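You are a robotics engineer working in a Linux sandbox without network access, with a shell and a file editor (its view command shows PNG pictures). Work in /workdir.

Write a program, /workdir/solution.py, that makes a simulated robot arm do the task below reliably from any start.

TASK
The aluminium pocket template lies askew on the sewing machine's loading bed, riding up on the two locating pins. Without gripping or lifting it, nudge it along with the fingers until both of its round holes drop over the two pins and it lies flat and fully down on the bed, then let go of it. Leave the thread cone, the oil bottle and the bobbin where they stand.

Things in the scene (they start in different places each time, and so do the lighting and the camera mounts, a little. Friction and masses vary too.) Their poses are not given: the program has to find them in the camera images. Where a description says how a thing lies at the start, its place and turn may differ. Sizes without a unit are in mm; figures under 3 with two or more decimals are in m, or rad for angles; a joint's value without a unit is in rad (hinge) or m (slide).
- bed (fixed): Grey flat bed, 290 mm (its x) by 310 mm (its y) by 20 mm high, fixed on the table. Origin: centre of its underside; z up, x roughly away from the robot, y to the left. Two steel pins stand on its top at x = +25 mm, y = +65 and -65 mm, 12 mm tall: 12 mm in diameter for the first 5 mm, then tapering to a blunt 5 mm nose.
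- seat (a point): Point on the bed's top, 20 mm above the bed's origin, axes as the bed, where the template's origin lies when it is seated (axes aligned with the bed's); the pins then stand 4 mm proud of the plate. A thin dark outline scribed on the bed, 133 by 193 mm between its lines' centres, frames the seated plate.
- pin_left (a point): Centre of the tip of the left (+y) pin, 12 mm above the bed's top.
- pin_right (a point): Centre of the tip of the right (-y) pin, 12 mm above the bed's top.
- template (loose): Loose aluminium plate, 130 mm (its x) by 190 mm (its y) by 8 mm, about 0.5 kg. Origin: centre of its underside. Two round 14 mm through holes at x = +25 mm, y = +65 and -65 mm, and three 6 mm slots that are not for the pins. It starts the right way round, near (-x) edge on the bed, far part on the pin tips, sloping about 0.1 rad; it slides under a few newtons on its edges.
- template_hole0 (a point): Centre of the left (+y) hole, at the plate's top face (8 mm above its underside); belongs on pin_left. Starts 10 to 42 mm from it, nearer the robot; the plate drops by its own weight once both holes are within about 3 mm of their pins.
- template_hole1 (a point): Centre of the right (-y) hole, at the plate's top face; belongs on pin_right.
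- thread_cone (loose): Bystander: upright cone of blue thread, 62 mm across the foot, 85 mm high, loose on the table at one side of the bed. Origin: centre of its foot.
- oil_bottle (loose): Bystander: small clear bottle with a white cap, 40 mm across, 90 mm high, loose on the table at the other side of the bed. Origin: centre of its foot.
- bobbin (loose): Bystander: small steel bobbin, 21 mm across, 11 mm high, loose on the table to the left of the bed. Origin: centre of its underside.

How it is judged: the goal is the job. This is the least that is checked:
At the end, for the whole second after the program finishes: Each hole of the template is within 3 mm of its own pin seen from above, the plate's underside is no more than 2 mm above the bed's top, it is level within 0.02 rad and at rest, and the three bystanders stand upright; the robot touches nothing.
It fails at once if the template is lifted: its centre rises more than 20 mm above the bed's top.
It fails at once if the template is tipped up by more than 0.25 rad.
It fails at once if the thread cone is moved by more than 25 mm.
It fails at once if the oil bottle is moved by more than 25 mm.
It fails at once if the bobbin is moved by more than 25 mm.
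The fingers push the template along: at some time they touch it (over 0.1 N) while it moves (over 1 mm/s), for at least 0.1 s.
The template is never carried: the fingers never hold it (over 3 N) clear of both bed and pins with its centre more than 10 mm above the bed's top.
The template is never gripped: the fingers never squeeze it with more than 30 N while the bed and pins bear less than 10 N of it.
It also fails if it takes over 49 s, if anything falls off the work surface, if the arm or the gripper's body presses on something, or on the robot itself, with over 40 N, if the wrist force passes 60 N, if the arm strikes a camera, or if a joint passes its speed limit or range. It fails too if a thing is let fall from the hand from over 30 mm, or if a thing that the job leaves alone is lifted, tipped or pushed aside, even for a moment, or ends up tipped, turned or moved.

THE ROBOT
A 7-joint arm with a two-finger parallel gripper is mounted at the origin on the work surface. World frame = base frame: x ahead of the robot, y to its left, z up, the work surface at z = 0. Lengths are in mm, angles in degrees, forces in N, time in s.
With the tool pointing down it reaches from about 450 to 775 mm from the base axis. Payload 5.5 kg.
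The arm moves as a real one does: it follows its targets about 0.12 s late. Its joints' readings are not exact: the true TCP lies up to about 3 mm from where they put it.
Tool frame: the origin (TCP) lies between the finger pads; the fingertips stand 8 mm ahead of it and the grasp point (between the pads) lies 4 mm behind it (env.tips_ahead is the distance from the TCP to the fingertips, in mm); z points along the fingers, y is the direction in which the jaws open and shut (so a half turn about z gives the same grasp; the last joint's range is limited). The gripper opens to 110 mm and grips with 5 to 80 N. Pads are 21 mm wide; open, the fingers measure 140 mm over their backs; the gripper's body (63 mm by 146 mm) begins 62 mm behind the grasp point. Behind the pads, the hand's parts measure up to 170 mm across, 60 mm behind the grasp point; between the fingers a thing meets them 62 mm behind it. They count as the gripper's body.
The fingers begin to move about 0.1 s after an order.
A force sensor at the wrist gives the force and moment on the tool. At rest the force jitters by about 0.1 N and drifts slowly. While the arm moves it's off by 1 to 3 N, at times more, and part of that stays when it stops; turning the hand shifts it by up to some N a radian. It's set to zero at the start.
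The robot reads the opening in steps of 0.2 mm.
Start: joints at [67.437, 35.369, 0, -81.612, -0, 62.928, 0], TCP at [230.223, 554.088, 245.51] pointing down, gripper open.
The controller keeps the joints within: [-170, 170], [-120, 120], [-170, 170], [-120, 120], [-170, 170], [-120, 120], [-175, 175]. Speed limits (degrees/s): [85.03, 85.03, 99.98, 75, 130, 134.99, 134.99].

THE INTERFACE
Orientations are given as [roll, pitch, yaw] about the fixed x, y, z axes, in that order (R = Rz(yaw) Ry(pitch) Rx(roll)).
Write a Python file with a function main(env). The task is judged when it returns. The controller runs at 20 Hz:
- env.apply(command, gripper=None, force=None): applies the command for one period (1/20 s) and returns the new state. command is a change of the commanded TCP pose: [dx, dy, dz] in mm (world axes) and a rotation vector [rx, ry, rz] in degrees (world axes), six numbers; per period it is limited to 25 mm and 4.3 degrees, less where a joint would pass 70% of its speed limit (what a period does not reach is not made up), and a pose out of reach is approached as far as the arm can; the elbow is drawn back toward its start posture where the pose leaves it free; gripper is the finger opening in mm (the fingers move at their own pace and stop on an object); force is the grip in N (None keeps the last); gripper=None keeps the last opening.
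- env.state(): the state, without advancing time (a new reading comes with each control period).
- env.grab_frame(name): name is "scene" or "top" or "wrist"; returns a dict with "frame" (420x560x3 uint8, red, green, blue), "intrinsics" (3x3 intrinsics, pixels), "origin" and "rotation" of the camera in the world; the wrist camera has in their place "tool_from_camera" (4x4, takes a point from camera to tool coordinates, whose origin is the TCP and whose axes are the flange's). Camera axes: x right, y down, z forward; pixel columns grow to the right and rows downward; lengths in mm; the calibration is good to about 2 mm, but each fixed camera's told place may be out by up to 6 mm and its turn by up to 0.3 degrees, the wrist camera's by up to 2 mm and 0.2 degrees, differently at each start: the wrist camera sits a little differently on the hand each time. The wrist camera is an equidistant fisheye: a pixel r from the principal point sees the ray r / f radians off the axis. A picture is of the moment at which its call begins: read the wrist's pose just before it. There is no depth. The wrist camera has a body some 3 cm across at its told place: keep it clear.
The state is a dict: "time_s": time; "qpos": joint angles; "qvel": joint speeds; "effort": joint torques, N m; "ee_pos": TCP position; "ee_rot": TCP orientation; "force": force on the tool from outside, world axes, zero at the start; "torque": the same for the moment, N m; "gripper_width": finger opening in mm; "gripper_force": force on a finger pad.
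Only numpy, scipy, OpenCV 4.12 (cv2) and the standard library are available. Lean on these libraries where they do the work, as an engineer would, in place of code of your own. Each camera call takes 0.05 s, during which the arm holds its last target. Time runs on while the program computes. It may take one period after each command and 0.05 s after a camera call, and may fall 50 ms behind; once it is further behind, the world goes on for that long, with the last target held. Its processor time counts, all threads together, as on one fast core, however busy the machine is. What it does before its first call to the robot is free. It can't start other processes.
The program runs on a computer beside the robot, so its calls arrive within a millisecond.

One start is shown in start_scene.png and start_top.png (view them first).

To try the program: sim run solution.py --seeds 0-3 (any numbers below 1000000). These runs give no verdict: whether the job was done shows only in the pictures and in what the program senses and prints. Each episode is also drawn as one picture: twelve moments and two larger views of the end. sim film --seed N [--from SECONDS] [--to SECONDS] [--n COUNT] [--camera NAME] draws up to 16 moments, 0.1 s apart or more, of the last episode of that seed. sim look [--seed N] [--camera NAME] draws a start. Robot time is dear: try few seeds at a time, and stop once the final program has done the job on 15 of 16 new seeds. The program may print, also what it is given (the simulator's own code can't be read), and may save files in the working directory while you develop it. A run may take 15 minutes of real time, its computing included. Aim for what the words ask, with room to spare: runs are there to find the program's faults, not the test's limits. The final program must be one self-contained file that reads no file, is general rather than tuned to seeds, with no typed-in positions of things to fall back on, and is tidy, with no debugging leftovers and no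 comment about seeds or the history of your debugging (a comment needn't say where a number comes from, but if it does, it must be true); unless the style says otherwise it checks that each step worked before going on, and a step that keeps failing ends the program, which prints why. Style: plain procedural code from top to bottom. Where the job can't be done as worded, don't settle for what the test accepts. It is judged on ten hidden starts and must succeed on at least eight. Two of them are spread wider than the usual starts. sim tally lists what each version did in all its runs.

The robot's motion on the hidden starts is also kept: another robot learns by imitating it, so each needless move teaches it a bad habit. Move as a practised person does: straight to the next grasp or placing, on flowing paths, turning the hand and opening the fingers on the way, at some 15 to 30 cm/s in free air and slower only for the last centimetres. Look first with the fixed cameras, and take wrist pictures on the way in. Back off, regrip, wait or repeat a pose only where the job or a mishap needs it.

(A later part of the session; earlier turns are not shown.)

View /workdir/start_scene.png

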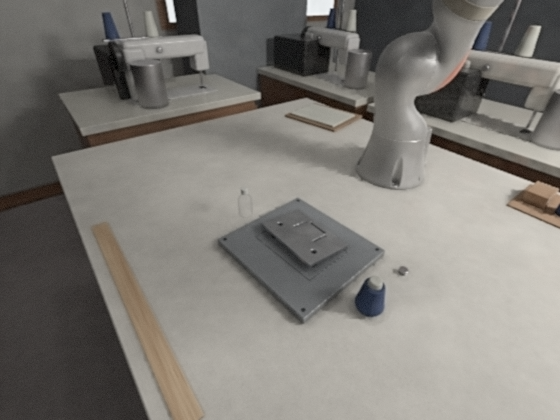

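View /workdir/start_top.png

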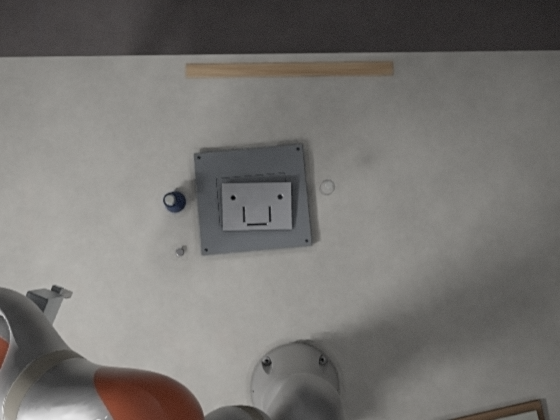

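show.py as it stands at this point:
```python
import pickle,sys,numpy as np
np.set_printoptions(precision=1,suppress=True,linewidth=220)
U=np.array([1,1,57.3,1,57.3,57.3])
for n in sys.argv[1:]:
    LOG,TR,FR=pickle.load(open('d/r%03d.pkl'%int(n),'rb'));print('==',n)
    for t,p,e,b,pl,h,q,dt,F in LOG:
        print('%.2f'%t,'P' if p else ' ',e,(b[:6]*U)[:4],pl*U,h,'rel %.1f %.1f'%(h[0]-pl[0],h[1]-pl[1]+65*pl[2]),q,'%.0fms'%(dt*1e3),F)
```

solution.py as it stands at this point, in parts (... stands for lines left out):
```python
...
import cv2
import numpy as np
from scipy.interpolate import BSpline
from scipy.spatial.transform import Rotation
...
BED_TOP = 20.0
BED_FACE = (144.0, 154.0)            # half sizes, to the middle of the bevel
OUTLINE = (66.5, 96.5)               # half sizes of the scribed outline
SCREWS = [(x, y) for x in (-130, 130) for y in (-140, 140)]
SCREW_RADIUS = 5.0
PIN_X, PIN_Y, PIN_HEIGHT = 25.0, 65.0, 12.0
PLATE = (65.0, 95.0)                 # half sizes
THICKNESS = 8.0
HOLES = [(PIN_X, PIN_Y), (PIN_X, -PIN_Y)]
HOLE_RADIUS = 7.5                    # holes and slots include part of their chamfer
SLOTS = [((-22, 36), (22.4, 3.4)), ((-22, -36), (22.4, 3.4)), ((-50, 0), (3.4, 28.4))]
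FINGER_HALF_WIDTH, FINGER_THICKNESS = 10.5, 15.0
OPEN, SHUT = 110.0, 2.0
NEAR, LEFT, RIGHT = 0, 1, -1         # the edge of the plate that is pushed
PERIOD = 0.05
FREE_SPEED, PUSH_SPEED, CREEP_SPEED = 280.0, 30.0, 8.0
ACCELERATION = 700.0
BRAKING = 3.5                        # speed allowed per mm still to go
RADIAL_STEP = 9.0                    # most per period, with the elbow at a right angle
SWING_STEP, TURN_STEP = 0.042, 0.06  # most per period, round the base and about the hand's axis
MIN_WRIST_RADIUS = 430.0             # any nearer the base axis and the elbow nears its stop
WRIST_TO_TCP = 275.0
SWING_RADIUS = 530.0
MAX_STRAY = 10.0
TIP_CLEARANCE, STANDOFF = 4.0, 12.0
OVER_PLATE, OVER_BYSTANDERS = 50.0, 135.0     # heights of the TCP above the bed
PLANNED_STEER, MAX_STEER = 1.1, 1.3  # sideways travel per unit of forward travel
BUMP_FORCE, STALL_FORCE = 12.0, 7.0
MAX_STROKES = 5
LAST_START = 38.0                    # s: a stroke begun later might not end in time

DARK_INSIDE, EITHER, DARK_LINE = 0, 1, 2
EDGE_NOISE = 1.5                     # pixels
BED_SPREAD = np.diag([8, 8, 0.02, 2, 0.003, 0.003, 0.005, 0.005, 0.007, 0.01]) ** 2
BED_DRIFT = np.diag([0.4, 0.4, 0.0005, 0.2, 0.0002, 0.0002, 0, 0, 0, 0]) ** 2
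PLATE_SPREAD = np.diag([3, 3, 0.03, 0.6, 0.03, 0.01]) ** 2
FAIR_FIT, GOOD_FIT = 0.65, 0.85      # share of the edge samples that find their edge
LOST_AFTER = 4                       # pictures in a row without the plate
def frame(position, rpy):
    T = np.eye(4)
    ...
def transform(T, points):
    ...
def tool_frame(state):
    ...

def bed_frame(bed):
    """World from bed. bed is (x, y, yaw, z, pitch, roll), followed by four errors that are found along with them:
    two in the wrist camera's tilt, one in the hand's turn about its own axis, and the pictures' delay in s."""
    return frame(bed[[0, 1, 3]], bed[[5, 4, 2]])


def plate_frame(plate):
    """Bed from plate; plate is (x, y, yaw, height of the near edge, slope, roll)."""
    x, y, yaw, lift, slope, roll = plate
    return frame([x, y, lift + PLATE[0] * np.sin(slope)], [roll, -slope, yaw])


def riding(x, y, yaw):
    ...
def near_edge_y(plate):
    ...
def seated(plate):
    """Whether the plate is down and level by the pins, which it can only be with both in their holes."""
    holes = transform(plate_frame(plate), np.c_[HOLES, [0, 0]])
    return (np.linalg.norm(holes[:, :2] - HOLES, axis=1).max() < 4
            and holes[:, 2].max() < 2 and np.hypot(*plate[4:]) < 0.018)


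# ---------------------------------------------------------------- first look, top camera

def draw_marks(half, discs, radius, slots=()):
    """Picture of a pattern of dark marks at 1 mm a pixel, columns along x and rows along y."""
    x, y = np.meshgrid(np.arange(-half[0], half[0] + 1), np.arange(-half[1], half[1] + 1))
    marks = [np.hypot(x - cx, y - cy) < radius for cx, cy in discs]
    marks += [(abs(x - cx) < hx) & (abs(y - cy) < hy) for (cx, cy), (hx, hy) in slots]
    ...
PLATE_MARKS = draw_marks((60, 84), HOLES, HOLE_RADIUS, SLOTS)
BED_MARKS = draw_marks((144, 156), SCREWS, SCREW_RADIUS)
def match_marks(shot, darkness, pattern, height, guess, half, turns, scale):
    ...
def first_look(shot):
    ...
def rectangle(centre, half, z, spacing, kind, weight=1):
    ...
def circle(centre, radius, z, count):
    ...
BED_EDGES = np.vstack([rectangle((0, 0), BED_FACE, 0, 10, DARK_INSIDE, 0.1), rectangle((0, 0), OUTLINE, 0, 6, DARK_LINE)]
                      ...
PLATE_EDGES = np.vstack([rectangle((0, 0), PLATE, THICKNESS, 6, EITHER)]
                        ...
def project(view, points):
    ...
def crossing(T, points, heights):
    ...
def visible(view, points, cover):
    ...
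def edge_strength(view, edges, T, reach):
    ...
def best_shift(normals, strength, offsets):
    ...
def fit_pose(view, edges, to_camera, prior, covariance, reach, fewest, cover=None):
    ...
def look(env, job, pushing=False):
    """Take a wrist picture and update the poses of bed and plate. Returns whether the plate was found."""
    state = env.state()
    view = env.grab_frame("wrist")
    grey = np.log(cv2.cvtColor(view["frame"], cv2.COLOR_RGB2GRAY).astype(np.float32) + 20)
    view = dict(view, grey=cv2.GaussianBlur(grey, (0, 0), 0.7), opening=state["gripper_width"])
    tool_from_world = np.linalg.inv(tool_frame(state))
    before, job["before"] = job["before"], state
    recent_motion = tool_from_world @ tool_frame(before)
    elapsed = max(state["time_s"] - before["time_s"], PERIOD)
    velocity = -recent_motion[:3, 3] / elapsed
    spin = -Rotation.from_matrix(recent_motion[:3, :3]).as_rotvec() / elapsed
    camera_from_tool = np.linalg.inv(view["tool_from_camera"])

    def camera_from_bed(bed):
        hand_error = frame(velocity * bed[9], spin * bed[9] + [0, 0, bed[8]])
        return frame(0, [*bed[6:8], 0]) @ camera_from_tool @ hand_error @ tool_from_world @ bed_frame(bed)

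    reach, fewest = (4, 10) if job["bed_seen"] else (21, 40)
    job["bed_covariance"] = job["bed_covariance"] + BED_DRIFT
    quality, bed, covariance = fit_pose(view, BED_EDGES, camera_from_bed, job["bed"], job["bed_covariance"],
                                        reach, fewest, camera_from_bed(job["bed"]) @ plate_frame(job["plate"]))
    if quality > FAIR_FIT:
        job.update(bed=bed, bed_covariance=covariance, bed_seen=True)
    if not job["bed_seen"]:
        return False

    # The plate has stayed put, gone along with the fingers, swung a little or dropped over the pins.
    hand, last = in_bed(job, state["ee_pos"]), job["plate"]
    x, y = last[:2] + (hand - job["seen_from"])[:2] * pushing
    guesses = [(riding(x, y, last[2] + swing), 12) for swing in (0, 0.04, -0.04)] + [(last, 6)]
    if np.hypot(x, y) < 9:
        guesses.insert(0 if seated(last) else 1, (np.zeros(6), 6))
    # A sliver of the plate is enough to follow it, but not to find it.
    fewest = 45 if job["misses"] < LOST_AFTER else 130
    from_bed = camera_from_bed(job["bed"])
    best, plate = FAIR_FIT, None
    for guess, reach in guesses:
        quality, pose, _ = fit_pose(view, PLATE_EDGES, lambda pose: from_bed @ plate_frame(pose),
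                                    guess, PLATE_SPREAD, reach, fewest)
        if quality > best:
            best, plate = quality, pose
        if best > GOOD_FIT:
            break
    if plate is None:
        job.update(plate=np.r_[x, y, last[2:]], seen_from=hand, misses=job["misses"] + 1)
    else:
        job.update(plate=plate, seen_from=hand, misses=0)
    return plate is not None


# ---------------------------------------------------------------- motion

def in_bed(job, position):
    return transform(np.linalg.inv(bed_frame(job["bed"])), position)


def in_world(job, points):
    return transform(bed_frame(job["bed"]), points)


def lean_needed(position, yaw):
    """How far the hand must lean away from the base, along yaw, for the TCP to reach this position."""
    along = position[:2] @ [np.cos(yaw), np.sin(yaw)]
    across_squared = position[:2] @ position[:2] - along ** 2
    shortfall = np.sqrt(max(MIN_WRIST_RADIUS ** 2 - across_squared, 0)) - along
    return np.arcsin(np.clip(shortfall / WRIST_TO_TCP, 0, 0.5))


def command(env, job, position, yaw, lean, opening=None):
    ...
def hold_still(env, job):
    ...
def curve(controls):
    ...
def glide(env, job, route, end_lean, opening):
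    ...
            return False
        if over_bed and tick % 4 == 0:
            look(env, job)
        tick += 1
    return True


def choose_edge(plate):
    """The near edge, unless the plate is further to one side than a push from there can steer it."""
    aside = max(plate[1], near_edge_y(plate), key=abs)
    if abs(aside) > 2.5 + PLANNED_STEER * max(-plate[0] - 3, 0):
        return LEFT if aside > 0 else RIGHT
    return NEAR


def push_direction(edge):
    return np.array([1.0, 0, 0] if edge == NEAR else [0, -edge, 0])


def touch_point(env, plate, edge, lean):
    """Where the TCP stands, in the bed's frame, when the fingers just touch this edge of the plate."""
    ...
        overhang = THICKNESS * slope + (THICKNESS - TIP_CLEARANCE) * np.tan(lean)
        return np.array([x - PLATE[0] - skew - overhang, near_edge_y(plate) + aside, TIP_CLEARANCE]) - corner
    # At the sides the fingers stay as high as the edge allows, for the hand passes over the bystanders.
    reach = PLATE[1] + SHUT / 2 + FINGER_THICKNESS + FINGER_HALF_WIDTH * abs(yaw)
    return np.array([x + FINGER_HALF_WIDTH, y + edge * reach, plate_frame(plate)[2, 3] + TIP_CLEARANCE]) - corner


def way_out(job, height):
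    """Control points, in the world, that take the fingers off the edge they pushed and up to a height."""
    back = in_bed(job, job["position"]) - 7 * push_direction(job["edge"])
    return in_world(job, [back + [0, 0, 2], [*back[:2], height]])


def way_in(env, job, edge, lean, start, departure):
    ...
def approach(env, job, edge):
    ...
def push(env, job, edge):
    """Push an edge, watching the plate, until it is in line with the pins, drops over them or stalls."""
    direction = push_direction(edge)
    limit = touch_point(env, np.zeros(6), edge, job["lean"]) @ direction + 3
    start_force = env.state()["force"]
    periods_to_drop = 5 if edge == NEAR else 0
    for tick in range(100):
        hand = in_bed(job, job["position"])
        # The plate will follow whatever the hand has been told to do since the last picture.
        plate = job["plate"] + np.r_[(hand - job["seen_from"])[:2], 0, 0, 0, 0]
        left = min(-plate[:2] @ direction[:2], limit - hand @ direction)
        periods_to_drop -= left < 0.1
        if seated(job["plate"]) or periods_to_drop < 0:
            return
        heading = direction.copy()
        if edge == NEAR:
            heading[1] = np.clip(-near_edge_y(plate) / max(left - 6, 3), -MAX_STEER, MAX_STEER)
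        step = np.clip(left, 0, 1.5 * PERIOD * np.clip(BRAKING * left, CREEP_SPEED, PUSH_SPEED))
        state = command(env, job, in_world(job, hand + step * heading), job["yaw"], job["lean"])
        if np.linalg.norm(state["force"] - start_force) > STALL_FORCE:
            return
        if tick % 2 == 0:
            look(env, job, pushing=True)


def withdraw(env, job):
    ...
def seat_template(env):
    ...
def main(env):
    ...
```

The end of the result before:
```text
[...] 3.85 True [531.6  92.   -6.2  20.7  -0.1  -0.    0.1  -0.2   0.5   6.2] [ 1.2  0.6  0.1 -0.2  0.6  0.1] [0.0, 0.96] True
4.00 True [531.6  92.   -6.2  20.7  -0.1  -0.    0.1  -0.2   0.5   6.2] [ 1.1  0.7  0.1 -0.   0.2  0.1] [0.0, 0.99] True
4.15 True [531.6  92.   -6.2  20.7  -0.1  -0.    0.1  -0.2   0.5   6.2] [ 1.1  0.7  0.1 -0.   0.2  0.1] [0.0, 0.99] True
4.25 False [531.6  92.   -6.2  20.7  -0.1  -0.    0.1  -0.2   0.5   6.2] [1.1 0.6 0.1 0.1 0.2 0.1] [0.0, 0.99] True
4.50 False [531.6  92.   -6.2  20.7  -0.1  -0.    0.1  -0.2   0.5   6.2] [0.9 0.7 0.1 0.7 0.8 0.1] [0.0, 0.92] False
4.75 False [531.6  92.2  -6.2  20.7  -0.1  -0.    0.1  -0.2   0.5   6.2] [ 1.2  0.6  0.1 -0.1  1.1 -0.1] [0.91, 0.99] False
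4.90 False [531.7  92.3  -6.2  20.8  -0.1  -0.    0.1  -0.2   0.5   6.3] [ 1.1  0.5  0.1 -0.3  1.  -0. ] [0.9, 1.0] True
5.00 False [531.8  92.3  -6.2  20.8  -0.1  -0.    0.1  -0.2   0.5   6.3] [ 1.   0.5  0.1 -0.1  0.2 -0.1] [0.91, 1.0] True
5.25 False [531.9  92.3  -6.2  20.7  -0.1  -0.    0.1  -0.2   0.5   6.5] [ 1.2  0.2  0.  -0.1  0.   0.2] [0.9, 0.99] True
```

```bash
cd /workdir; (cat solution.py; cat harness.txt) > dev.py; for s in 38 32 19; do sim run dev.py --seeds $s; done
(cat solution.py; echo "PLANNED_STEER=.3"; cat harness.txt) > dev.py; sim run dev.py --seeds 46
(cat solution.py; echo "PLANNED_STEER=1.1;MAX_STEER=.15"; cat harness.txt) > dev.py; sim run dev.py --seeds 45;  sim run dev.py --seeds 43
```

```text
seed 38: ran (7.3 s)
  peaks (forces smoothed over 0.04 s; joint_speed as a share of its limit): {'wrist_N': 5.13, 'joint_speed': 0.54}
  printed:
    top [ 492.  -144.     4.5] [-19.  -18.6   0. ]
    push 0 4.0-5.0 [-17.3 -20.2  -0. ] -> [ 1.6  0.9 -0.2 -0.6  0.9  0.1]
    the template is seated
    d/r010.pkl end [ 1.43  1.31 -0.03 -0.14  0.08 -0.14]
    drift [ 0.   -0.   -0.01] z 20.6 tau 0 maxcpu 16
seed 38 drawn, picture: /workdir/pics/film_14_38.png
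1 run
seed 32: ran (5.95 s)
  peaks (forces smoothed over 0.04 s; joint_speed as a share of its limit): {'wrist_N': 5.01, 'joint_speed': 0.41}
  printed:
    top [529.5 102.5  -6. ] [-22.4  21.8   2. ]
    push 0 2.6-3.6 [-20.8  20.8   1.6] -> [ 1.3  0.8  0.1 -0.3  0.7  0. ]
    the template is seated
    d/r011.pkl end [ 1.48  0.47  0.01 -0.29  0.94 -0.06]
    drift [ 0.02 -0.   -0.02] z 20.7 tau 4 maxcpu 19
seed 32 drawn, picture: /workdir/pics/film_15_32.png
1 run
seed 19: ran (6.0 s)
  peaks (forces smoothed over 0.04 s; joint_speed as a share of its limit): {'wrist_N': 4.95, 'joint_speed': 0.34}
  printed:
    top [552. 173. -15.] [-27.7  10.7   1. ]
    push 0 2.5-3.7 [-25.6   8.4   0.1] -> [ 1.4 -1.6 -0.2 -0.4  0.6  0.2]
    the template is seated
    d/r012.pkl end [ 1.55 -0.86 -0.25 -0.04  0.36  0.  ]
    drift [ 0.01  0.01 -0.02] z 20.1 tau 7 maxcpu 29
seed 19 drawn, picture: /workdir/pics/film_16_19.png
1 run
seed 46: ran (10.05 s)
  peaks (forces smoothed over 0.04 s; joint_speed as a share of its limit): {'wrist_N': 5.41, 'joint_speed': 0.45}
  printed:
    top [508. -71.   4.] [-18.7 -17.2   3. ]
    push -1 4.0-5.0 [-18.2 -17.6   2.5] -> [-19.2  -1.7   3.1  -0.1   5.9  -0. ]
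    push 0 6.6-7.8 [-18.7  -0.9   3.3] -> [ 1.4  0.2  0.  -0.4  0.9  0.1]
    the template is seated
    d/r013.pkl end [ 1.47  0.49  0.    0.09  0.43 -0.07]
    drift [ 0.01  0.   -0.02] z 19.7 tau -1 maxcpu 27
seed 46 drawn, picture: /workdir/pics/film_17_46.png
1 run
seed 45: ran (9.2 s)
  peaks (forces smoothed over 0.04 s; joint_speed as a share of its limit): {'wrist_N': 4.66, 'joint_speed': 0.41}
  printed:
    top [460.  48.  11.] [-24.2  14.4   0.5]
    push 0 3.1-4.9 [-23.3  13.1   1. ] -> [-0.1  8.4  0.1  0.2  7.9 -0.1]
    push 1 6.2-7.0 [-0.5  8.2  0.2] -> [ 0.1  0.1  0.4 -0.1 -0.3 -0. ]
    the template is seated
    d/r014.pkl end [ 0.07 -0.57  0.41 -0.44 -0.06 -0.05]
    drift [ 0.01  0.01 -0.01] z 19.8 tau -0 maxcpu 26
seed 45 drawn, picture: /workdir/pics/film_18_45.png
1 run
seed 43: ran (11.0 s)
  peaks (forces smoothed over 0.04 s; joint_speed as a share of its limit): {'wrist_N': 5.37, 'joint_speed': 0.55}
  printed:
    top [673.5  13.5  12. ] [-22.9 -11.5  -2.5]
    push 0 3.5-5.1 [-22.1 -12.3  -2.2] -> [-0.1 -6.1 -0.2  0.6  8.   0.2]
    push -1 6.5-6.5 [ 0.  -5.5 -0.2] -> [ 0.  -5.5 -0.2 -0.   7.7  0.1]
    push -1 7.2-7.2 [-0.4 -5.2 -0.3] -> [-0.4 -5.2 -0.3 -0.1  7.2  0.2]
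    push -1 8.0-8.0 [-0.5 -5.3 -0.2] -> [-0.5 -5.3 -0.2 -0.1  7.2  0.1]
    push -1 8.7-8.7 [-0.6 -5.2 -0.2] -> [-0.6 -5.2 -0.2 -0.1  7.1  0.1]
    stopped: the template will not drop: it is off by (0.3, -5.6) mm, turned -0.004 rad and slopes 0.135 rad
    d/r015.pkl end [ 0.33 -5.59 -0.22 -0.61  7.76 -0.01]
    drift [ 0.01 -0.01 -0.  ] z 21.3 tau 6 maxcpu 42
seed 43 drawn, picture: /workdir/pics/film_19_43.png
1 run
```

```bash
cd /workdir; python3 - <<'E'
s=open('solution.py').read()
def R(a,b):
    global s
    assert s.count(a)==1,a
    s=s.replace(a,b)
R('''        # The plate will follow whatever the hand has been told to do since the last picture.
        plate = job["plate"] + np.r_[(hand - job["seen_from"])[:2], 0, 0, 0, 0]
''','''        plate = pushed_plate(env, job, hand)
''')
R('''    x, y = last[:2] + (hand - job["seen_from"])[:2] * pushing
''','''    x, y = (pushed_plate(env, job, hand) if pushing else last)[:2]
''')
# contact geometry goes ahead of the tracker, which uses it
a=s.index("def push_direction(");b=s.index("def way_out(");contact=s[a:b];s=s[:a]+s[b:]
a=s.index("def choose_edge(");b=s.index("def way_out(");choose=s[a:b];s=s[:a]+s[b:]
a=s.index("def in_bed(");b=s.index("def lean_needed(");fr=s[a:b];s=s[:a]+s[b:]
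R("def plate_frame(",fr+"def plate_frame(")
R("# ---------------------------------------------------------------- first look","# ---------------------------------------------------------------- fingers against the plate\n\n"+choose+contact+'''def pushed_plate(env, job, hand):
    """Where the plate will be with the hand here: it goes along with the fingers from the moment they touch it."""
    direction, travel = push_direction(job["edge"]), hand - job["seen_from"]
    past_touch = (hand - touch_point(env, job["plate"], job["edge"], job["lean"])) @ direction + TOUCH_DOUBT
    share = np.clip(past_touch / max(travel @ direction, 0.01), 0, 1)
    return job["plate"] + np.r_[share * travel[:2], 0, 0, 0, 0]


# ---------------------------------------------------------------- first look''')
R("TIP_CLEARANCE, STANDOFF = 4.0, 12.0\n","TIP_CLEARANCE = 4.0                  # of the fingertips, above the lower edge of the face they push\nSTANDOFF = 12.0                      # the fingers come down this far from the plate\nTOUCH_DOUBT = 1.5                    # they may touch it this much sooner than reckoned\n")
open('solution.py','w').write(s)
E
(cat solution.py; echo "PLANNED_STEER=1.1;MAX_STEER=.15"; cat harness.txt) > dev.py; sim run dev.py --seeds 43; python3 show.py 16 | tail -22 | cut -c1-170; cat solution.py
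```

View /workdir/pics/film_18_45.png

```text
seed 43: ran (11.1 s, 0.05 s of it while the program computed)
  peaks (forces smoothed over 0.04 s; joint_speed as a share of its limit): {'wrist_N': 5.34, 'joint_speed': 0.55}
  printed:
    top [673.5  13.5  12. ] [-22.9 -11.5  -2.5]
    push 0 3.5-5.2 [-22.  -12.2  -2.2] -> [-0.1 -6.1 -0.2  0.6  8.   0.2]
    push -1 6.6-7.2 [-0.  -5.5 -0.3] -> [ 1.1 -0.1 -0.5 -0.4  3.2  0. ]
    push 0 8.8-8.8 [ 0.4  1.6 -0.8] -> [ 0.4  1.6 -0.8  0.3  0.4  0.1]
    the template is seated
    d/r016.pkl end [ 0.53  1.46 -0.72 -0.29  1.02  0.08]
    drift [ 0.01 -0.   -0.01] z 20.4 tau 4 maxcpu 36
seed 43 drawn, picture: /workdir/pics/film_20_43.png
1 run
5.20   -1 [678.2  10.5  11.5  19.8] [-0.2 -6.1 -0.2  0.7  7.9  0.2] [-77.6 -15.2  12. ] rel -77.4 -9.3 [0.0, 0.96] 13ms [ 0.6 -0.8 -0.3]
5.45   -1 [678.2  10.5  11.5  19.8] [-0.1 -6.4 -0.2  1.1  8.6  0.2] [-83.2 -15.8  28.4] rel -83.1 -9.7 [0.0, 0.95] 10ms [-3.9  3.5 -0.5]
5.70   -1 [678.2  10.5  11.5  19.8] [ 0.3 -7.4 -0.2  0.5  8.9  0.1] [-61.3 -45.8  48.1] rel -61.6 -38.6 [0.0, 0.94] 17ms [-1.1 -1.1  0.8]
5.95   -1 [678.2  10.5  11.5  19.8] [ 0.5 -7.7 -0.2  0.7  8.6  0.3] [-34.9 -82.   49.9] rel -35.4 -74.6 [0.0, 0.92] 14ms [ 0.3  0.1 -0. ]
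6.20   -1 [678.2  10.5  11.5  19.8] [ 0.8 -7.6 -0.4  0.7  8.4  0.3] [ -10.1 -115.7   48.3] rel -11.0 -108.6 [0.0, 0.93] 13ms [ 1.1 -1.1  0.7]
6.45   -1 [678.1  10.1  11.6  20.2] [-0.  -5.5 -0.3 -0.   7.7  0.2] [   0.6 -129.8   30.2] rel 0.6 -124.7 [0.98, 1.0] 14ms [ 0.7 -2.9 -0.5]
6.65 P -1 [678.   10.1  11.6  20.2] [-0.  -5.2 -0.4  0.   7.7  0.3] [   0.3 -122.3   21.3] rel 0.3 -117.5 [0.97, 1.0] 17ms [ 0.1 -0.3 -0.4]
6.80 P -1 [678.1  10.1  11.6  20.3] [-0.1 -5.3 -0.3  0.1  7.7  0.2] [  -0.1 -118.4   20.6] rel 0.1 -113.5 [0.85, 1.0] 20ms [ 0.1 -1.3 -0. ]
6.95 P -1 [678.2  10.1  11.6  20.3] [ 1.6 -2.5  0.9 -0.1  5.8 -0.1] [  -0.2 -115.9   20.6] rel -1.8 -112.4 [0.77, 0.87] 18ms [ 0.2 -1.   0.1]
7.10 P -1 [678.2  10.1  11.6  20.3] [ 1.1 -0.1 -0.5 -0.4  3.2  0. ] [  -0.2 -114.4   20.5] rel -1.3 -114.8 [0.0, 0.9] 11ms [ 0.5 -1.   0.1]
7.20   0 [678.2  10.1  11.6  20.3] [ 0.9  0.2 -0.7 -0.5  2.8  0.1] [  -0.2 -113.7   20.6] rel -1.1 -114.6 [0.0, 0.93] 11ms [-0.1  0.3 -0.9]
7.45   0 [678.2  10.1  11.6  20.3] [ 1.1  0.5 -0.9 -0.3  3.5  0.1] [  -1.6 -117.9   35.7] rel -2.7 -119.4 [0.0, 0.91] 12ms [ 3.1 -3.9  0.8]
7.70   0 [678.2  10.1  11.6  20.3] [ 0.5  1.  -0.9 -0.   2.6  0.1] [-20.1 -92.1  48.2] rel -20.5 -94.2 [0.0, 0.88] 16ms [-0.  -0.5  0.9]
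7.95   0 [678.2  10.1  11.6  20.3] [-0.3  1.5 -0.9 -0.1  1.8  0.1] [-44.1 -58.1  49.9] rel -43.8 -60.6 [0.0, 0.95] 17ms [ 1.4 -1.5 -0.2]
8.20   0 [678.2  10.1  11.6  20.3] [-0.2  1.8 -0.6  0.1  1.7 -0.1] [-70.2 -21.3  48.3] rel -70.0 -23.7 [0.0, 0.88] 16ms [ 0.5 -1.5  1.7]
8.45   0 [678.2  10.1  11.6  20.3] [ 0.3  1.7 -0.8 -0.2  0.8 -0. ] [-87.7   3.9  30.9] rel -88.1 1.4 [0.0, 0.97] 15ms [-0.8  0.7  0.3]
8.70   0 [678.2  10.1  11.6  20.3] [ 0.4  1.6 -0.8  0.3  0.4  0.1] [-83.3   5.   13.2] rel -83.7 2.6 [0.0, 0.99] 15ms [ 0.7 -0.4 -0.8]
8.80   0 [678.2  10.1  11.6  20.3] [ 0.2  1.6 -0.8  0.3  0.4  0.1] [-80.5   5.   12.3] rel -80.7 2.6 [0.0, 0.99] 11ms [ 1.7 -0.5 -1.2]
9.05   0 [678.2  10.1  11.6  20.3] [ 0.1  1.5 -0.8  0.9  0.8  0.1] [-84.9   5.1  29.7] rel -85.0 2.7 [0.0, 0.99] 15ms [ 0.6 -0.9 -2.7]
9.30   0 [677.8  10.2  11.6  20.5] [ 0.6  1.5 -0.8 -0.1  1.2  0.1] [-86.    4.9  61.7] rel -86.6 2.6 [0.86, 1.0] 21ms [ 0.6 -0.9  0.5]
9.45   0 [677.8  10.3  11.6  20.4] [ 0.6  1.5 -0.8 -0.3  1.1  0. ] [-86.2   4.8  71.3] rel -86.8 2.4 [0.87, 0.99] 25ms [ 0.3 -0.6  0.6]
9.50   0 [677.8  10.3  11.6  20.4] [ 0.5  1.5 -0.7 -0.3  1.   0.1] [-86.2   4.7  73.2] rel -86.7 2.4 [0.88, 1.0] 21ms [ 0.4 -0.6  0.7]
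"""Nudge the pocket template over its two locating pins.

The top camera finds the bed and the plate; the wrist camera follows both from the approach on.
The two open fingers push the plate's near edge, which squares it, and steer it sideways by friction.
If it lies further to one side than they can steer, the shut fingers first nudge it in from that side.
Lengths are in mm, angles in radians, forces in N.
"""
import cv2
import numpy as np
from scipy.interpolate import BSpline
from scipy.spatial.transform import Rotation

# The bed's frame has its origin at the seat, the plate's at the centre of its underside.
BED_TOP = 20.0
BED_FACE = (144.0, 154.0)            # half sizes, to the middle of the bevel
OUTLINE = (66.5, 96.5)               # half sizes of the scribed outline
SCREWS = [(x, y) for x in (-130, 130) for y in (-140, 140)]
SCREW_RADIUS = 5.0
PIN_X, PIN_Y, PIN_HEIGHT = 25.0, 65.0, 12.0
PLATE = (65.0, 95.0)                 # half sizes
THICKNESS = 8.0
HOLES = [(PIN_X, PIN_Y), (PIN_X, -PIN_Y)]
HOLE_RADIUS = 7.5                    # holes and slots include part of their chamfer
SLOTS = [((-22, 36), (22.4, 3.4)), ((-22, -36), (22.4, 3.4)), ((-50, 0), (3.4, 28.4))]

FINGER_HALF_WIDTH, FINGER_THICKNESS = 10.5, 15.0
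OPEN, SHUT = 110.0, 2.0
NEAR, LEFT, RIGHT = 0, 1, -1         # the edge of the plate that is pushed

PERIOD = 0.05
FREE_SPEED, PUSH_SPEED, CREEP_SPEED = 280.0, 30.0, 8.0
ACCELERATION = 700.0
BRAKING = 3.5                        # speed allowed per mm still to go
RADIAL_STEP = 9.0                    # most per period, with the elbow at a right angle
SWING_STEP, TURN_STEP = 0.042, 0.06  # most per period, round the base and about the hand's axis
MIN_WRIST_RADIUS = 430.0             # any nearer the base axis and the elbow nears its stop
WRIST_TO_TCP = 275.0
SWING_RADIUS = 530.0
MAX_STRAY = 10.0
TIP_CLEARANCE = 4.0                  # of the fingertips, above the lower edge of the face they push
STANDOFF = 12.0                      # the fingers come down this far from the plate
TOUCH_DOUBT = 1.5                    # they may touch it this much sooner than reckoned
OVER_PLATE, OVER_BYSTANDERS = 50.0, 135.0     # heights of the TCP above the bed
PLANNED_STEER, MAX_STEER = 1.1, 1.3  # sideways travel per unit of forward travel
BUMP_FORCE, STALL_FORCE = 12.0, 7.0
MAX_STROKES = 5
LAST_START = 38.0                    # s: a stroke begun later might not end in time

DARK_INSIDE, EITHER, DARK_LINE = 0, 1, 2
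EDGE_NOISE = 1.5                     # pixels
BED_SPREAD = np.diag([8, 8, 0.02, 2, 0.003, 0.003, 0.005, 0.005, 0.007, 0.01]) ** 2
BED_DRIFT = np.diag([0.4, 0.4, 0.0005, 0.2, 0.0002, 0.0002, 0, 0, 0, 0]) ** 2
PLATE_SPREAD = np.diag([3, 3, 0.03, 0.6, 0.03, 0.01]) ** 2
FAIR_FIT, GOOD_FIT = 0.65, 0.85      # share of the edge samples that find their edge
LOST_AFTER = 4                       # pictures in a row without the plate


# ---------------------------------------------------------------- frames

def frame(position, rpy):
    T = np.eye(4)
    T[:3, :3] = Rotation.from_euler("xyz", rpy).as_matrix()
    T[:3, 3] = position
    return T


def transform(T, points):
    return np.asarray(points) @ T[:3, :3].T + T[:3, 3]


def tool_frame(state):
    return frame(state["ee_pos"], np.radians(state["ee_rot"]))


def bed_frame(bed):
    """World from bed. bed is (x, y, yaw, z, pitch, roll), followed by four errors that are found along with them:
    two in the wrist camera's tilt, one in the hand's turn about its own axis, and the pictures' delay in s."""
    return frame(bed[[0, 1, 3]], bed[[5, 4, 2]])


def in_bed(job, position):
    return transform(np.linalg.inv(bed_frame(job["bed"])), position)


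def in_world(job, points):
    return transform(bed_frame(job["bed"]), points)


def plate_frame(plate):
    """Bed from plate; plate is (x, y, yaw, height of the near edge, slope, roll)."""
    x, y, yaw, lift, slope, roll = plate
    return frame([x, y, lift + PLATE[0] * np.sin(slope)], [roll, -slope, yaw])


def riding(x, y, yaw):
    """Pose of the plate with its near edge on the bed and its underside on the pin tips."""
    return np.array([x, y, yaw, 0, np.arctan2(PIN_HEIGHT, PLATE[0] + PIN_X - x), 0])


def near_edge_y(plate):
    return plate[1] - PLATE[0] * np.sin(plate[2])


def seated(plate):
    """Whether the plate is down and level by the pins, which it can only be with both in their holes."""
    holes = transform(plate_frame(plate), np.c_[HOLES, [0, 0]])
    return (np.linalg.norm(holes[:, :2] - HOLES, axis=1).max() < 4
            and holes[:, 2].max() < 2 and np.hypot(*plate[4:]) < 0.018)


# ---------------------------------------------------------------- fingers against the plate

def choose_edge(plate):
    """The near edge, unless the plate is further to one side than a push from there can steer it."""
    aside = max(plate[1], near_edge_y(plate), key=abs)
    if abs(aside) > 2.5 + PLANNED_STEER * max(-plate[0] - 3, 0):
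        return LEFT if aside > 0 else RIGHT
    return NEAR


def push_direction(edge):
    return np.array([1.0, 0, 0] if edge == NEAR else [0, -edge, 0])


def touch_point(env, plate, edge, lean):
    """Where the TCP stands, in the bed's frame, when the fingers just touch this edge of the plate."""
    x, y, yaw, _, slope, _ = plate
    # From the TCP to the front corner of a fingertip, which is the lowest point of a leaning hand.
    corner = Rotation.from_euler("y", lean).apply([FINGER_HALF_WIDTH, 0, -env.tips_ahead])
    if edge == NEAR:
        # Set off to one side, the fingers keep the plate's centre between them on a slanting push.
        aside = np.clip(near_edge_y(plate), -20, 20)
        skew = (OPEN / 2 + FINGER_THICKNESS) * abs(yaw) + aside * yaw
        overhang = THICKNESS * slope + (THICKNESS - TIP_CLEARANCE) * np.tan(lean)
        return np.array([x - PLATE[0] - skew - overhang, near_edge_y(plate) + aside, TIP_CLEARANCE]) - corner
    # At the sides the fingers stay as high as the edge allows, for the hand passes over the bystanders.
    reach = PLATE[1] + SHUT / 2 + FINGER_THICKNESS + FINGER_HALF_WIDTH * abs(yaw)
    return np.array([x + FINGER_HALF_WIDTH, y + edge * reach, plate_frame(plate)[2, 3] + TIP_CLEARANCE]) - corner


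def pushed_plate(env, job, hand):
    """Where the plate will be with the hand here: it goes along with the fingers from the moment they touch it."""
    direction, travel = push_direction(job["edge"]), hand - job["seen_from"]
    past_touch = (hand - touch_point(env, job["plate"], job["edge"], job["lean"])) @ direction + TOUCH_DOUBT
    share = np.clip(past_touch / max(travel @ direction, 0.01), 0, 1)
    return job["plate"] + np.r_[share * travel[:2], 0, 0, 0, 0]


# ---------------------------------------------------------------- first look, top camera

def draw_marks(half, discs, radius, slots=()):
    """Picture of a pattern of dark marks at 1 mm a pixel, columns along x and rows along y."""
    x, y = np.meshgrid(np.arange(-half[0], half[0] + 1), np.arange(-half[1], half[1] + 1))
    marks = [np.hypot(x - cx, y - cy) < radius for cx, cy in discs]
    marks += [(abs(x - cx) < hx) & (abs(y - cy) < hy) for (cx, cy), (hx, hy) in slots]
    return cv2.GaussianBlur(np.any(marks, axis=0).astype(np.float32), (0, 0), 2.0)


PLATE_MARKS = draw_marks((60, 84), HOLES, HOLE_RADIUS, SLOTS)
BED_MARKS = draw_marks((144, 156), SCREWS, SCREW_RADIUS)


def match_marks(shot, darkness, pattern, height, guess, half, turns, scale):
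    """Score and (x, y, yaw) of a pattern lying at a height, searched round a guess at scale mm a pixel."""
    size = int(np.hypot(*pattern.shape) / 2 / scale)
    xs, ys = (c + scale * np.arange(-(h // scale) - size, h // scale + size + 1) for c, h in zip(guess, half))
    camera = frame(shot["origin"], np.radians(shot["rotation"]))
    pixels = transform(np.linalg.inv(camera), np.dstack(np.meshgrid(xs, ys, [height]))) @ shot["intrinsics"].T
    plan = cv2.remap(darkness, (pixels[..., :2] / pixels[..., 2:]).astype(np.float32), None, cv2.INTER_LINEAR)
    middle = ((pattern.shape[1] - 1) / 2, (pattern.shape[0] - 1) / 2)
    matches = []
    for yaw in guess[2] + np.radians(turns):
        warp = cv2.getRotationMatrix2D(middle, -np.degrees(yaw), 1 / scale)
        warp[:, 2] += size - np.array(middle)
        scores = cv2.matchTemplate(plan, cv2.warpAffine(pattern, warp, (2 * size + 1,) * 2), cv2.TM_CCOEFF_NORMED)
        _, score, _, (col, row) = cv2.minMaxLoc(scores)
        matches.append((score, (xs[col + size], ys[row + size], yaw)))
    return max(matches)


def first_look(shot):
    """Rough poses of the bed and of the plate on it, from the plate's holes and slots and the bed's screws."""
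    grey = np.log(cv2.cvtColor(shot["frame"], cv2.COLOR_RGB2GRAY).astype(np.float32) + 10)
    disc = cv2.getStructuringElement(cv2.MORPH_ELLIPSE, (9, 9))
    marks = np.minimum(cv2.morphologyEx(grey, cv2.MORPH_BLACKHAT, disc), 0.6)
    height = BED_TOP + THICKNESS + PIN_HEIGHT / 2
    # The first search covers the work surface within reach ahead of the robot.
    _, plate = match_marks(shot, marks, PLATE_MARKS, height, (600, 0, 0), (220, 320), np.arange(-44, 45, 4), 4)
    score, plate = match_marks(shot, marks, PLATE_MARKS, height, plate, (6, 6), np.arange(-3, 3.1, 0.5), 1.5)
    if score < 0.4:
        raise RuntimeError("the top camera does not show the template")

    # A screw is darker than its surroundings in every direction; shadows and edges are not.
    bars = (np.ones((1, 7)), np.ones((7, 1)), np.eye(5), np.eye(5)[::-1])
    spots = np.min([cv2.morphologyEx(grey, cv2.MORPH_BLACKHAT, np.uint8(bar)) for bar in bars], axis=0)
    spots = np.minimum(spots, 0.2)
    _, bed = match_marks(shot, spots, BED_MARKS, BED_TOP, plate, (56, 56), np.arange(-12, 12.1, 1.5), 4)
    score, bed = match_marks(shot, spots, BED_MARKS, BED_TOP, bed, (6, 6), np.arange(-1, 1.1, 0.5), 1.5)
    if score < 0.05:
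        raise RuntimeError("the top camera does not show the bed")
    bed = np.r_[bed, BED_TOP, np.zeros(6)]
    x, y, _ = transform(np.linalg.inv(bed_frame(bed)), [*plate[:2], BED_TOP])
    return bed, riding(x, y, plate[2] - bed[2])


# ---------------------------------------------------------------- tracking, wrist camera

def rectangle(centre, half, z, spacing, kind, weight=1):
    """Edge samples, one to a row: point (3), outward normal (3), kind of edge, weight."""
    rows = []
    for axis in (0, 1):
        count = int(2 * half[1 - axis] / spacing)
        for along in (np.arange(count) + 0.5 - count / 2) * spacing:
            for sign in (-1, 1):
                row = np.array([*centre, z, 0, 0, 0, kind, weight], float)
                row[axis] += sign * half[axis]
                row[1 - axis] += along
                row[3 + axis] = sign
                rows.append(row)
    return np.array(rows)


def circle(centre, radius, z, count):
    """Edge samples round a dark disc, as in rectangle."""
    angles = np.arange(count) * 2 * np.pi / count
    return np.array([[centre[0] + radius * c, centre[1] + radius * s, z, c, s, 0, DARK_INSIDE, 1]
                     for c, s in zip(np.cos(angles), np.sin(angles))])


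# The bed's rim counts for little: where its bevel shows an edge depends on the light.
BED_EDGES = np.vstack([rectangle((0, 0), BED_FACE, 0, 10, DARK_INSIDE, 0.1), rectangle((0, 0), OUTLINE, 0, 6, DARK_LINE)]
                      + [circle(screw, SCREW_RADIUS, 0.5, 10) for screw in SCREWS])
< truncated lines 267-291 >
...< -35
    on_finger = ((abs(x) < FINGER_HALF_WIDTH + 4)
                 & (abs(abs(y) - (view["opening"] + FINGER_THICKNESS) / 2) < FINGER_THICKNESS / 2 + 4))
    seen &= past_body & ~on_finger.any(axis=0)
    if cover is not None:
        x, y = crossing(np.linalg.inv(cover), points, [0, THICKNESS])
        seen &= ~((abs(x) < PLATE[0] + 2.5) & (abs(y) < PLATE[1] + 2.5)).any(axis=0)
    return seen


def edge_strength(view, edges, T, reach):
    """Pixels and image normals of the samples, and how edge-like the picture is at offsets along each normal."""
    pixels = project(view, transform(T, edges[:, :3]))
    along = project(view, transform(T, edges[:, :3] + np.cross(edges[:, 3:6], [0, 0, 1]))) - pixels
    along /= np.linalg.norm(along, axis=1, keepdims=True)
    normals = np.c_[along[:, 1], -along[:, 0]]
    offsets = np.arange(-reach - 2, reach + 2.1, 0.5)
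    grid = pixels[:, None] + offsets[:, None] * normals[:, None]
    profile = np.mean([cv2.remap(view["grey"], (grid + k * along[:, None]).astype(np.float32), None,
                                 cv2.INTER_LINEAR, borderMode=cv2.BORDER_REPLICATE) for k in (-1.5, 0, 1.5)], axis=0)
    step = profile[:, 6:-2] - profile[:, 2:-6]
    line = np.minimum(profile[:, 8:], profile[:, :-8]) - profile[:, 4:-4]
    strength = np.choose(edges[:, 6:7].astype(int), [step, abs(step), line])
    return pixels, normals, np.maximum(strength, 0), offsets[4:-4]


def best_shift(normals, strength, offsets):
    """The shift of the whole model in the picture that lays most samples on edges."""
    shifts = np.dstack(np.meshgrid(offsets[::3], offsets[::3])).reshape(-1, 2)
    index = np.clip(np.rint(2 * (shifts @ normals.T - offsets[0])).astype(int), 0, len(offsets) - 1)
    votes = np.minimum(strength, 0.2)[np.arange(len(normals)), index].sum(axis=1)
    return shifts[np.argmax(votes)]


def fit_pose(view, edges, to_camera, prior, covariance, reach, fewest, cover=None):
    """Robust fit of a model's edges, searched up to reach pixels away: its quality, the pose and its covariance."""
    edges = edges[visible(view, transform(to_camera(prior), edges[:, :3]), cover)]
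    weights = edges[:, 7]
    if weights.sum() < fewest:
        return 0.0, prior, covariance
    pose, information, rows = prior.copy(), np.linalg.inv(covariance), np.arange(len(edges))
    steps = 1e-3 * np.sqrt(np.diag(covariance))
    for stage, window in enumerate((4.0, 2.0, 1.2)):
        pixels, normals, strength, offsets = edge_strength(view, edges, to_camera(pose), 4 if stage else reach)
        expected = np.zeros(len(edges)) if stage else normals @ best_shift(normals, strength, offsets)
        peak = np.argmax(strength / (1 + ((offsets - expected[:, None]) / (2 * window)) ** 2), axis=1)
        found, trust = offsets[peak], np.clip(strength[rows, peak] / 0.06 - 0.5, 0, 1)
        moved = [project(view, transform(to_camera(pose + step), edges[:, :3])) for step in np.diag(steps)]
        jacobian = np.sum((moved - pixels) * normals, axis=2).T / steps
        for _ in range(4):
            weighted = jacobian.T * weights * trust / (1 + (2 * (found - expected) / window) ** 2) / EDGE_NOISE ** 2
            hessian = information + weighted @ jacobian
            change = np.linalg.solve(hessian, weighted @ found + information @ (prior - pose))
            expected = jacobian @ change
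        pose += change
    return np.average(trust * (abs(found - expected) < 1.2), weights=weights), pose, np.linalg.inv(hessian)


def look(env, job, pushing=False):
    """Take a wrist picture and update the poses of bed and plate. Returns whether the plate was found."""
    state = env.state()
    view = env.grab_frame("wrist")
    grey = np.log(cv2.cvtColor(view["frame"], cv2.COLOR_RGB2GRAY).astype(np.float32) + 20)
    view = dict(view, grey=cv2.GaussianBlur(grey, (0, 0), 0.7), opening=state["gripper_width"])
    tool_from_world = np.linalg.inv(tool_frame(state))
    before, job["before"] = job["before"], state
    recent_motion = tool_from_world @ tool_frame(before)
    elapsed = max(state["time_s"] - before["time_s"], PERIOD)
    velocity = -recent_motion[:3, 3] / elapsed
    spin = -Rotation.from_matrix(recent_motion[:3, :3]).as_rotvec() / elapsed
    camera_from_tool = np.linalg.inv(view["tool_from_camera"])

    def camera_from_bed(bed):
        hand_error = frame(velocity * bed[9], spin * bed[9] + [0, 0, bed[8]])
        return frame(0, [*bed[6:8], 0]) @ camera_from_tool @ hand_error @ tool_from_world @ bed_frame(bed)

    reach, fewest = (4, 10) if job["bed_seen"] else (21, 40)
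    job["bed_covariance"] = job["bed_covariance"] + BED_DRIFT
    quality, bed, covariance = fit_pose(view, BED_EDGES, camera_from_bed, job["bed"], job["bed_covariance"],
                                        reach, fewest, camera_from_bed(job["bed"]) @ plate_frame(job["plate"]))
    if quality > FAIR_FIT:
        job.update(bed=bed, bed_covariance=covariance, bed_seen=True)
    if not job["bed_seen"]:
        return False

    # The plate has stayed put, gone along with the fingers, swung a little or dropped over the pins.
    hand, last = in_bed(job, state["ee_pos"]), job["plate"]
    x, y = (pushed_plate(env, job, hand) if pushing else last)[:2]
    guesses = [(riding(x, y, last[2] + swing), 12) for swing in (0, 0.04, -0.04)] + [(last, 6)]
    if np.hypot(x, y) < 9:
        guesses.insert(0 if seated(last) else 1, (np.zeros(6), 6))
    # A sliver of the plate is enough to follow it, but not to find it.
    fewest = 45 if job["misses"] < LOST_AFTER else 130
    from_bed = camera_from_bed(job["bed"])
    best, plate = FAIR_FIT, None
    for guess, reach in guesses:
        quality, pose, _ = fit_pose(view, PLATE_EDGES, lambda pose: from_bed @ plate_frame(pose),
                                    guess, PLATE_SPREAD, reach, fewest)
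        if quality > best:
            best, plate = quality, pose
        if best > GOOD_FIT:
            break
    if plate is None:
        job.update(plate=np.r_[x, y, last[2:]], seen_from=hand, misses=job["misses"] + 1)
    else:
        job.update(plate=plate, seen_from=hand, misses=0)
    return plate is not None


# ---------------------------------------------------------------- motion

def lean_needed(position, yaw):
    """How far the hand must lean away from the base, along yaw, for the TCP to reach this position."""
    along = position[:2] @ [np.cos(yaw), np.sin(yaw)]
    across_squared = position[:2] @ position[:2] - along ** 2
    shortfall = np.sqrt(max(MIN_WRIST_RADIUS ** 2 - across_squared, 0)) - along
    return np.arcsin(np.clip(shortfall / WRIST_TO_TCP, 0, 0.5))


def command(env, job, position, yaw, lean, opening=None):
    """One control period toward a position, with the hand's camera on the side that yaw points to."""
    rotation = Rotation.from_euler("xyz", [np.pi, -lean, np.pi + yaw])
    turn = (rotation * job["rotation"].inv()).as_rotvec(degrees=True)
    job["before"] = env.state()
    state = env.apply(np.r_[position - job["position"], turn], opening)
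    job.update(position=position, rotation=rotation, yaw=yaw, lean=lean)
    return state


def hold_still(env, job):
    """Let the arm come to rest and take the place where it stands as the commanded one."""
    for _ in range(6):
        state = env.apply(np.zeros(6))
    job.update(position=np.array(state["ee_pos"]), rotation=Rotation.from_euler("xyz", state["ee_rot"], degrees=True))


def curve(controls):
    """Points of the smooth path with these control points, and the distance along it to each."""
    knots = np.r_[0, 0, np.linspace(0, 1, len(controls) - 1), 1, 1]
    points = BSpline(knots, controls, 2)(np.linspace(0, 1, 500))
    return points, np.r_[0, np.cumsum(np.linalg.norm(np.diff(points, axis=0), axis=1))]


def glide(env, job, route, end_lean, opening):
    """Follow route(), whose control points shift with what the wrist camera sees on the way.

    The hand turns square to the bed, leans, and sets its fingers as it goes, and ends at pushing speed.
    Returns whether it got there.
    """
    state = env.state()
    start, start_yaw, start_lean = job["position"], job["yaw"], job["lean"]
    start_opening, start_force = state["gripper_width"], np.linalg.norm(state["force"])
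    controls = np.vstack([start, route()])
    progress, speed, tick = 0.0, 0.0, 0
    while progress < 1:
        controls += np.clip(np.vstack([start, route()]) - controls, -2, 2)
        points, distance = curve(controls)
        left = (1 - progress) * distance[-1]
        if left < 60 and points[-1, 2] < job["position"][2] - 1 and job["misses"] >= LOST_AFTER:
            raise RuntimeError("the wrist camera does not show the template on the bed")

        # A picture holds the arm for a period, which the steps before and after it make up.
        over_bed = np.linalg.norm(in_bed(job, job["position"])[:2]) < 280
        period = PERIOD * (1.5 if over_bed and tick % 4 < 2 else 1)
        speed = min(FREE_SPEED, speed + ACCELERATION * period, PUSH_SPEED + BRAKING * left)
        # What the controller cuts from a step is not made up, so the steps stay within the joints' limits.
        end_yaw = job["bed"][2] - job["bed"][8]
        outward = np.interp(distance[-1] - left, distance, np.gradient(np.hypot(*points.T[:2]), distance))
        step = min(speed * period,
                   RADIAL_STEP * abs(np.sin(np.radians(state["qpos"][3]))) / max(abs(outward), 0.1),
                   SWING_STEP * np.hypot(*job["position"][:2]),
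                   TURN_STEP * 0.8 * distance[-1] / max(abs(end_yaw - start_yaw), 0.01))

        progress = min(1.0, progress + step / distance[-1])
        position = np.array([np.interp(progress * distance[-1], distance, axis) for axis in points.T])
        yaw = np.interp(progress, [0, 0.8], [start_yaw, end_yaw])
        lean = max(np.interp(progress, [0.1, 0.8], [start_lean, end_lean]), lean_needed(position, yaw))
        state = command(env, job, position, yaw, lean, np.interp(progress, [0.3, 0.7], [start_opening, opening]))
        if np.linalg.norm(state["force"]) > start_force + BUMP_FORCE:
            print("the hand bumped into something")
            return False
        if np.linalg.norm(points - state["ee_pos"], axis=1).min() > MAX_STRAY:
            print("the arm could not follow its path")
            hold_still(env, job)
            return False
        if over_bed and tick % 4 == 0:
            look(env, job)
        tick += 1
    return True


def way_out(job, height):
    """Control points, in the world, that take the fingers off the edge they pushed and up to a height."""
    back = in_bed(job, job["position"]) - 7 * push_direction(job["edge"])
    return in_world(job, [back + [0, 0, 2], [*back[:2], height]])


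def way_in(env, job, edge, lean, start, departure):
    """Control points, in the world, down to just short of an edge of the plate."""
    touch, direction = touch_point(env, job["plate"], edge, lean), push_direction(edge)
    foot = touch - STANDOFF * direction
    landing = in_world(job, [foot + [0, 0, 16], foot, touch - 3.5 * direction])
    if departure is not None:
        return np.vstack([departure, in_world(job, [*foot[:2], OVER_PLATE]), landing])
    # From afar the hand swings round the base and stays above the bystanders until it is over the bed.
    above = in_world(job, [*foot[:2], OVER_BYSTANDERS])
    swing = (start + above) / 2
    swing[:2] *= max(1, SWING_RADIUS / np.hypot(*swing[:2]))
    return np.vstack([swing, above + 0.35 * (swing - above), above, landing])


def approach(env, job, edge):
    """Bring the fingers to an edge of the plate in one sweep. Returns whether they got there."""
    start = job["position"]
    departure = None if job["edge"] is None else way_out(job, OVER_PLATE)
    foot = touch_point(env, job["plate"], edge, 0) - STANDOFF * push_direction(edge)
    lean = lean_needed(in_world(job, foot), job["bed"][2])
    job["edge"] = edge
    return glide(env, job, lambda: way_in(env, job, edge, lean, start, departure), lean, OPEN if edge == NEAR else SHUT)


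def push(env, job, edge):
    """Push an edge, watching the plate, until it is in line with the pins, drops over them or stalls."""
    direction = push_direction(edge)
    limit = touch_point(env, np.zeros(6), edge, job["lean"]) @ direction + 3
    start_force = env.state()["force"]
    periods_to_drop = 5 if edge == NEAR else 0
    for tick in range(100):
        hand = in_bed(job, job["position"])
        plate = pushed_plate(env, job, hand)
        left = min(-plate[:2] @ direction[:2], limit - hand @ direction)
        periods_to_drop -= left < 0.1
        if seated(job["plate"]) or periods_to_drop < 0:
            return
        heading = direction.copy()
        if edge == NEAR:
            heading[1] = np.clip(-near_edge_y(plate) / max(left - 6, 3), -MAX_STEER, MAX_STEER)
        step = np.clip(left, 0, 1.5 * PERIOD * np.clip(BRAKING * left, CREEP_SPEED, PUSH_SPEED))
        state = command(env, job, in_world(job, hand + step * heading), job["yaw"], job["lean"])
        if np.linalg.norm(state["force"] - start_force) > STALL_FORCE:
            return
        if tick % 2 == 0:
            look(env, job, pushing=True)


def withdraw(env, job):
    """Take the fingers clear of the plate. Returns whether it is seen to be seated from there."""
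    route = way_out(job, 1.5 * OVER_PLATE)
    glide(env, job, lambda: route, job["lean"], env.state()["gripper_width"])
    for _ in range(3):
        if look(env, job) and seated(job["plate"]):
            return True
    if job["misses"] > 0:
        raise RuntimeError("the wrist camera has lost the template")
    return False


# ---------------------------------------------------------------- the job

def seat_template(env):
    bed, plate = first_look(env.grab_frame("top"))
    state = env.state()
    job = {"bed": bed, "bed_covariance": BED_SPREAD, "bed_seen": False,
           "plate": plate, "seen_from": np.zeros(3), "misses": LOST_AFTER, "edge": None, "lean": 0.0, "before": state,
           "position": np.array(state["ee_pos"]), "yaw": np.radians(state["ee_rot"][2] % 360 - 180),
           "rotation": Rotation.from_euler("xyz", state["ee_rot"], degrees=True)}

    for _ in range(MAX_STROKES):
        if env.state()["time_s"] > LAST_START:
            break
        edge = choose_edge(job["plate"])
        if approach(env, job, edge):
            push(env, job, edge)
        if seated(job["plate"]) and withdraw(env, job):
            return
    if not withdraw(env, job):
        x, y, yaw, _, slope, _ = job["plate"]
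        raise RuntimeError(f"the template will not drop: it is off by ({x:.1f}, {y:.1f}) mm, "
                           f"turned {yaw:.3f} rad and slopes {slope:.3f} rad")


def main(env):
    cv2.setNumThreads(1)
    try:
        seat_template(env)
        print("the template is seated")
    except RuntimeError as reason:
        print("stopped:", reason)
```

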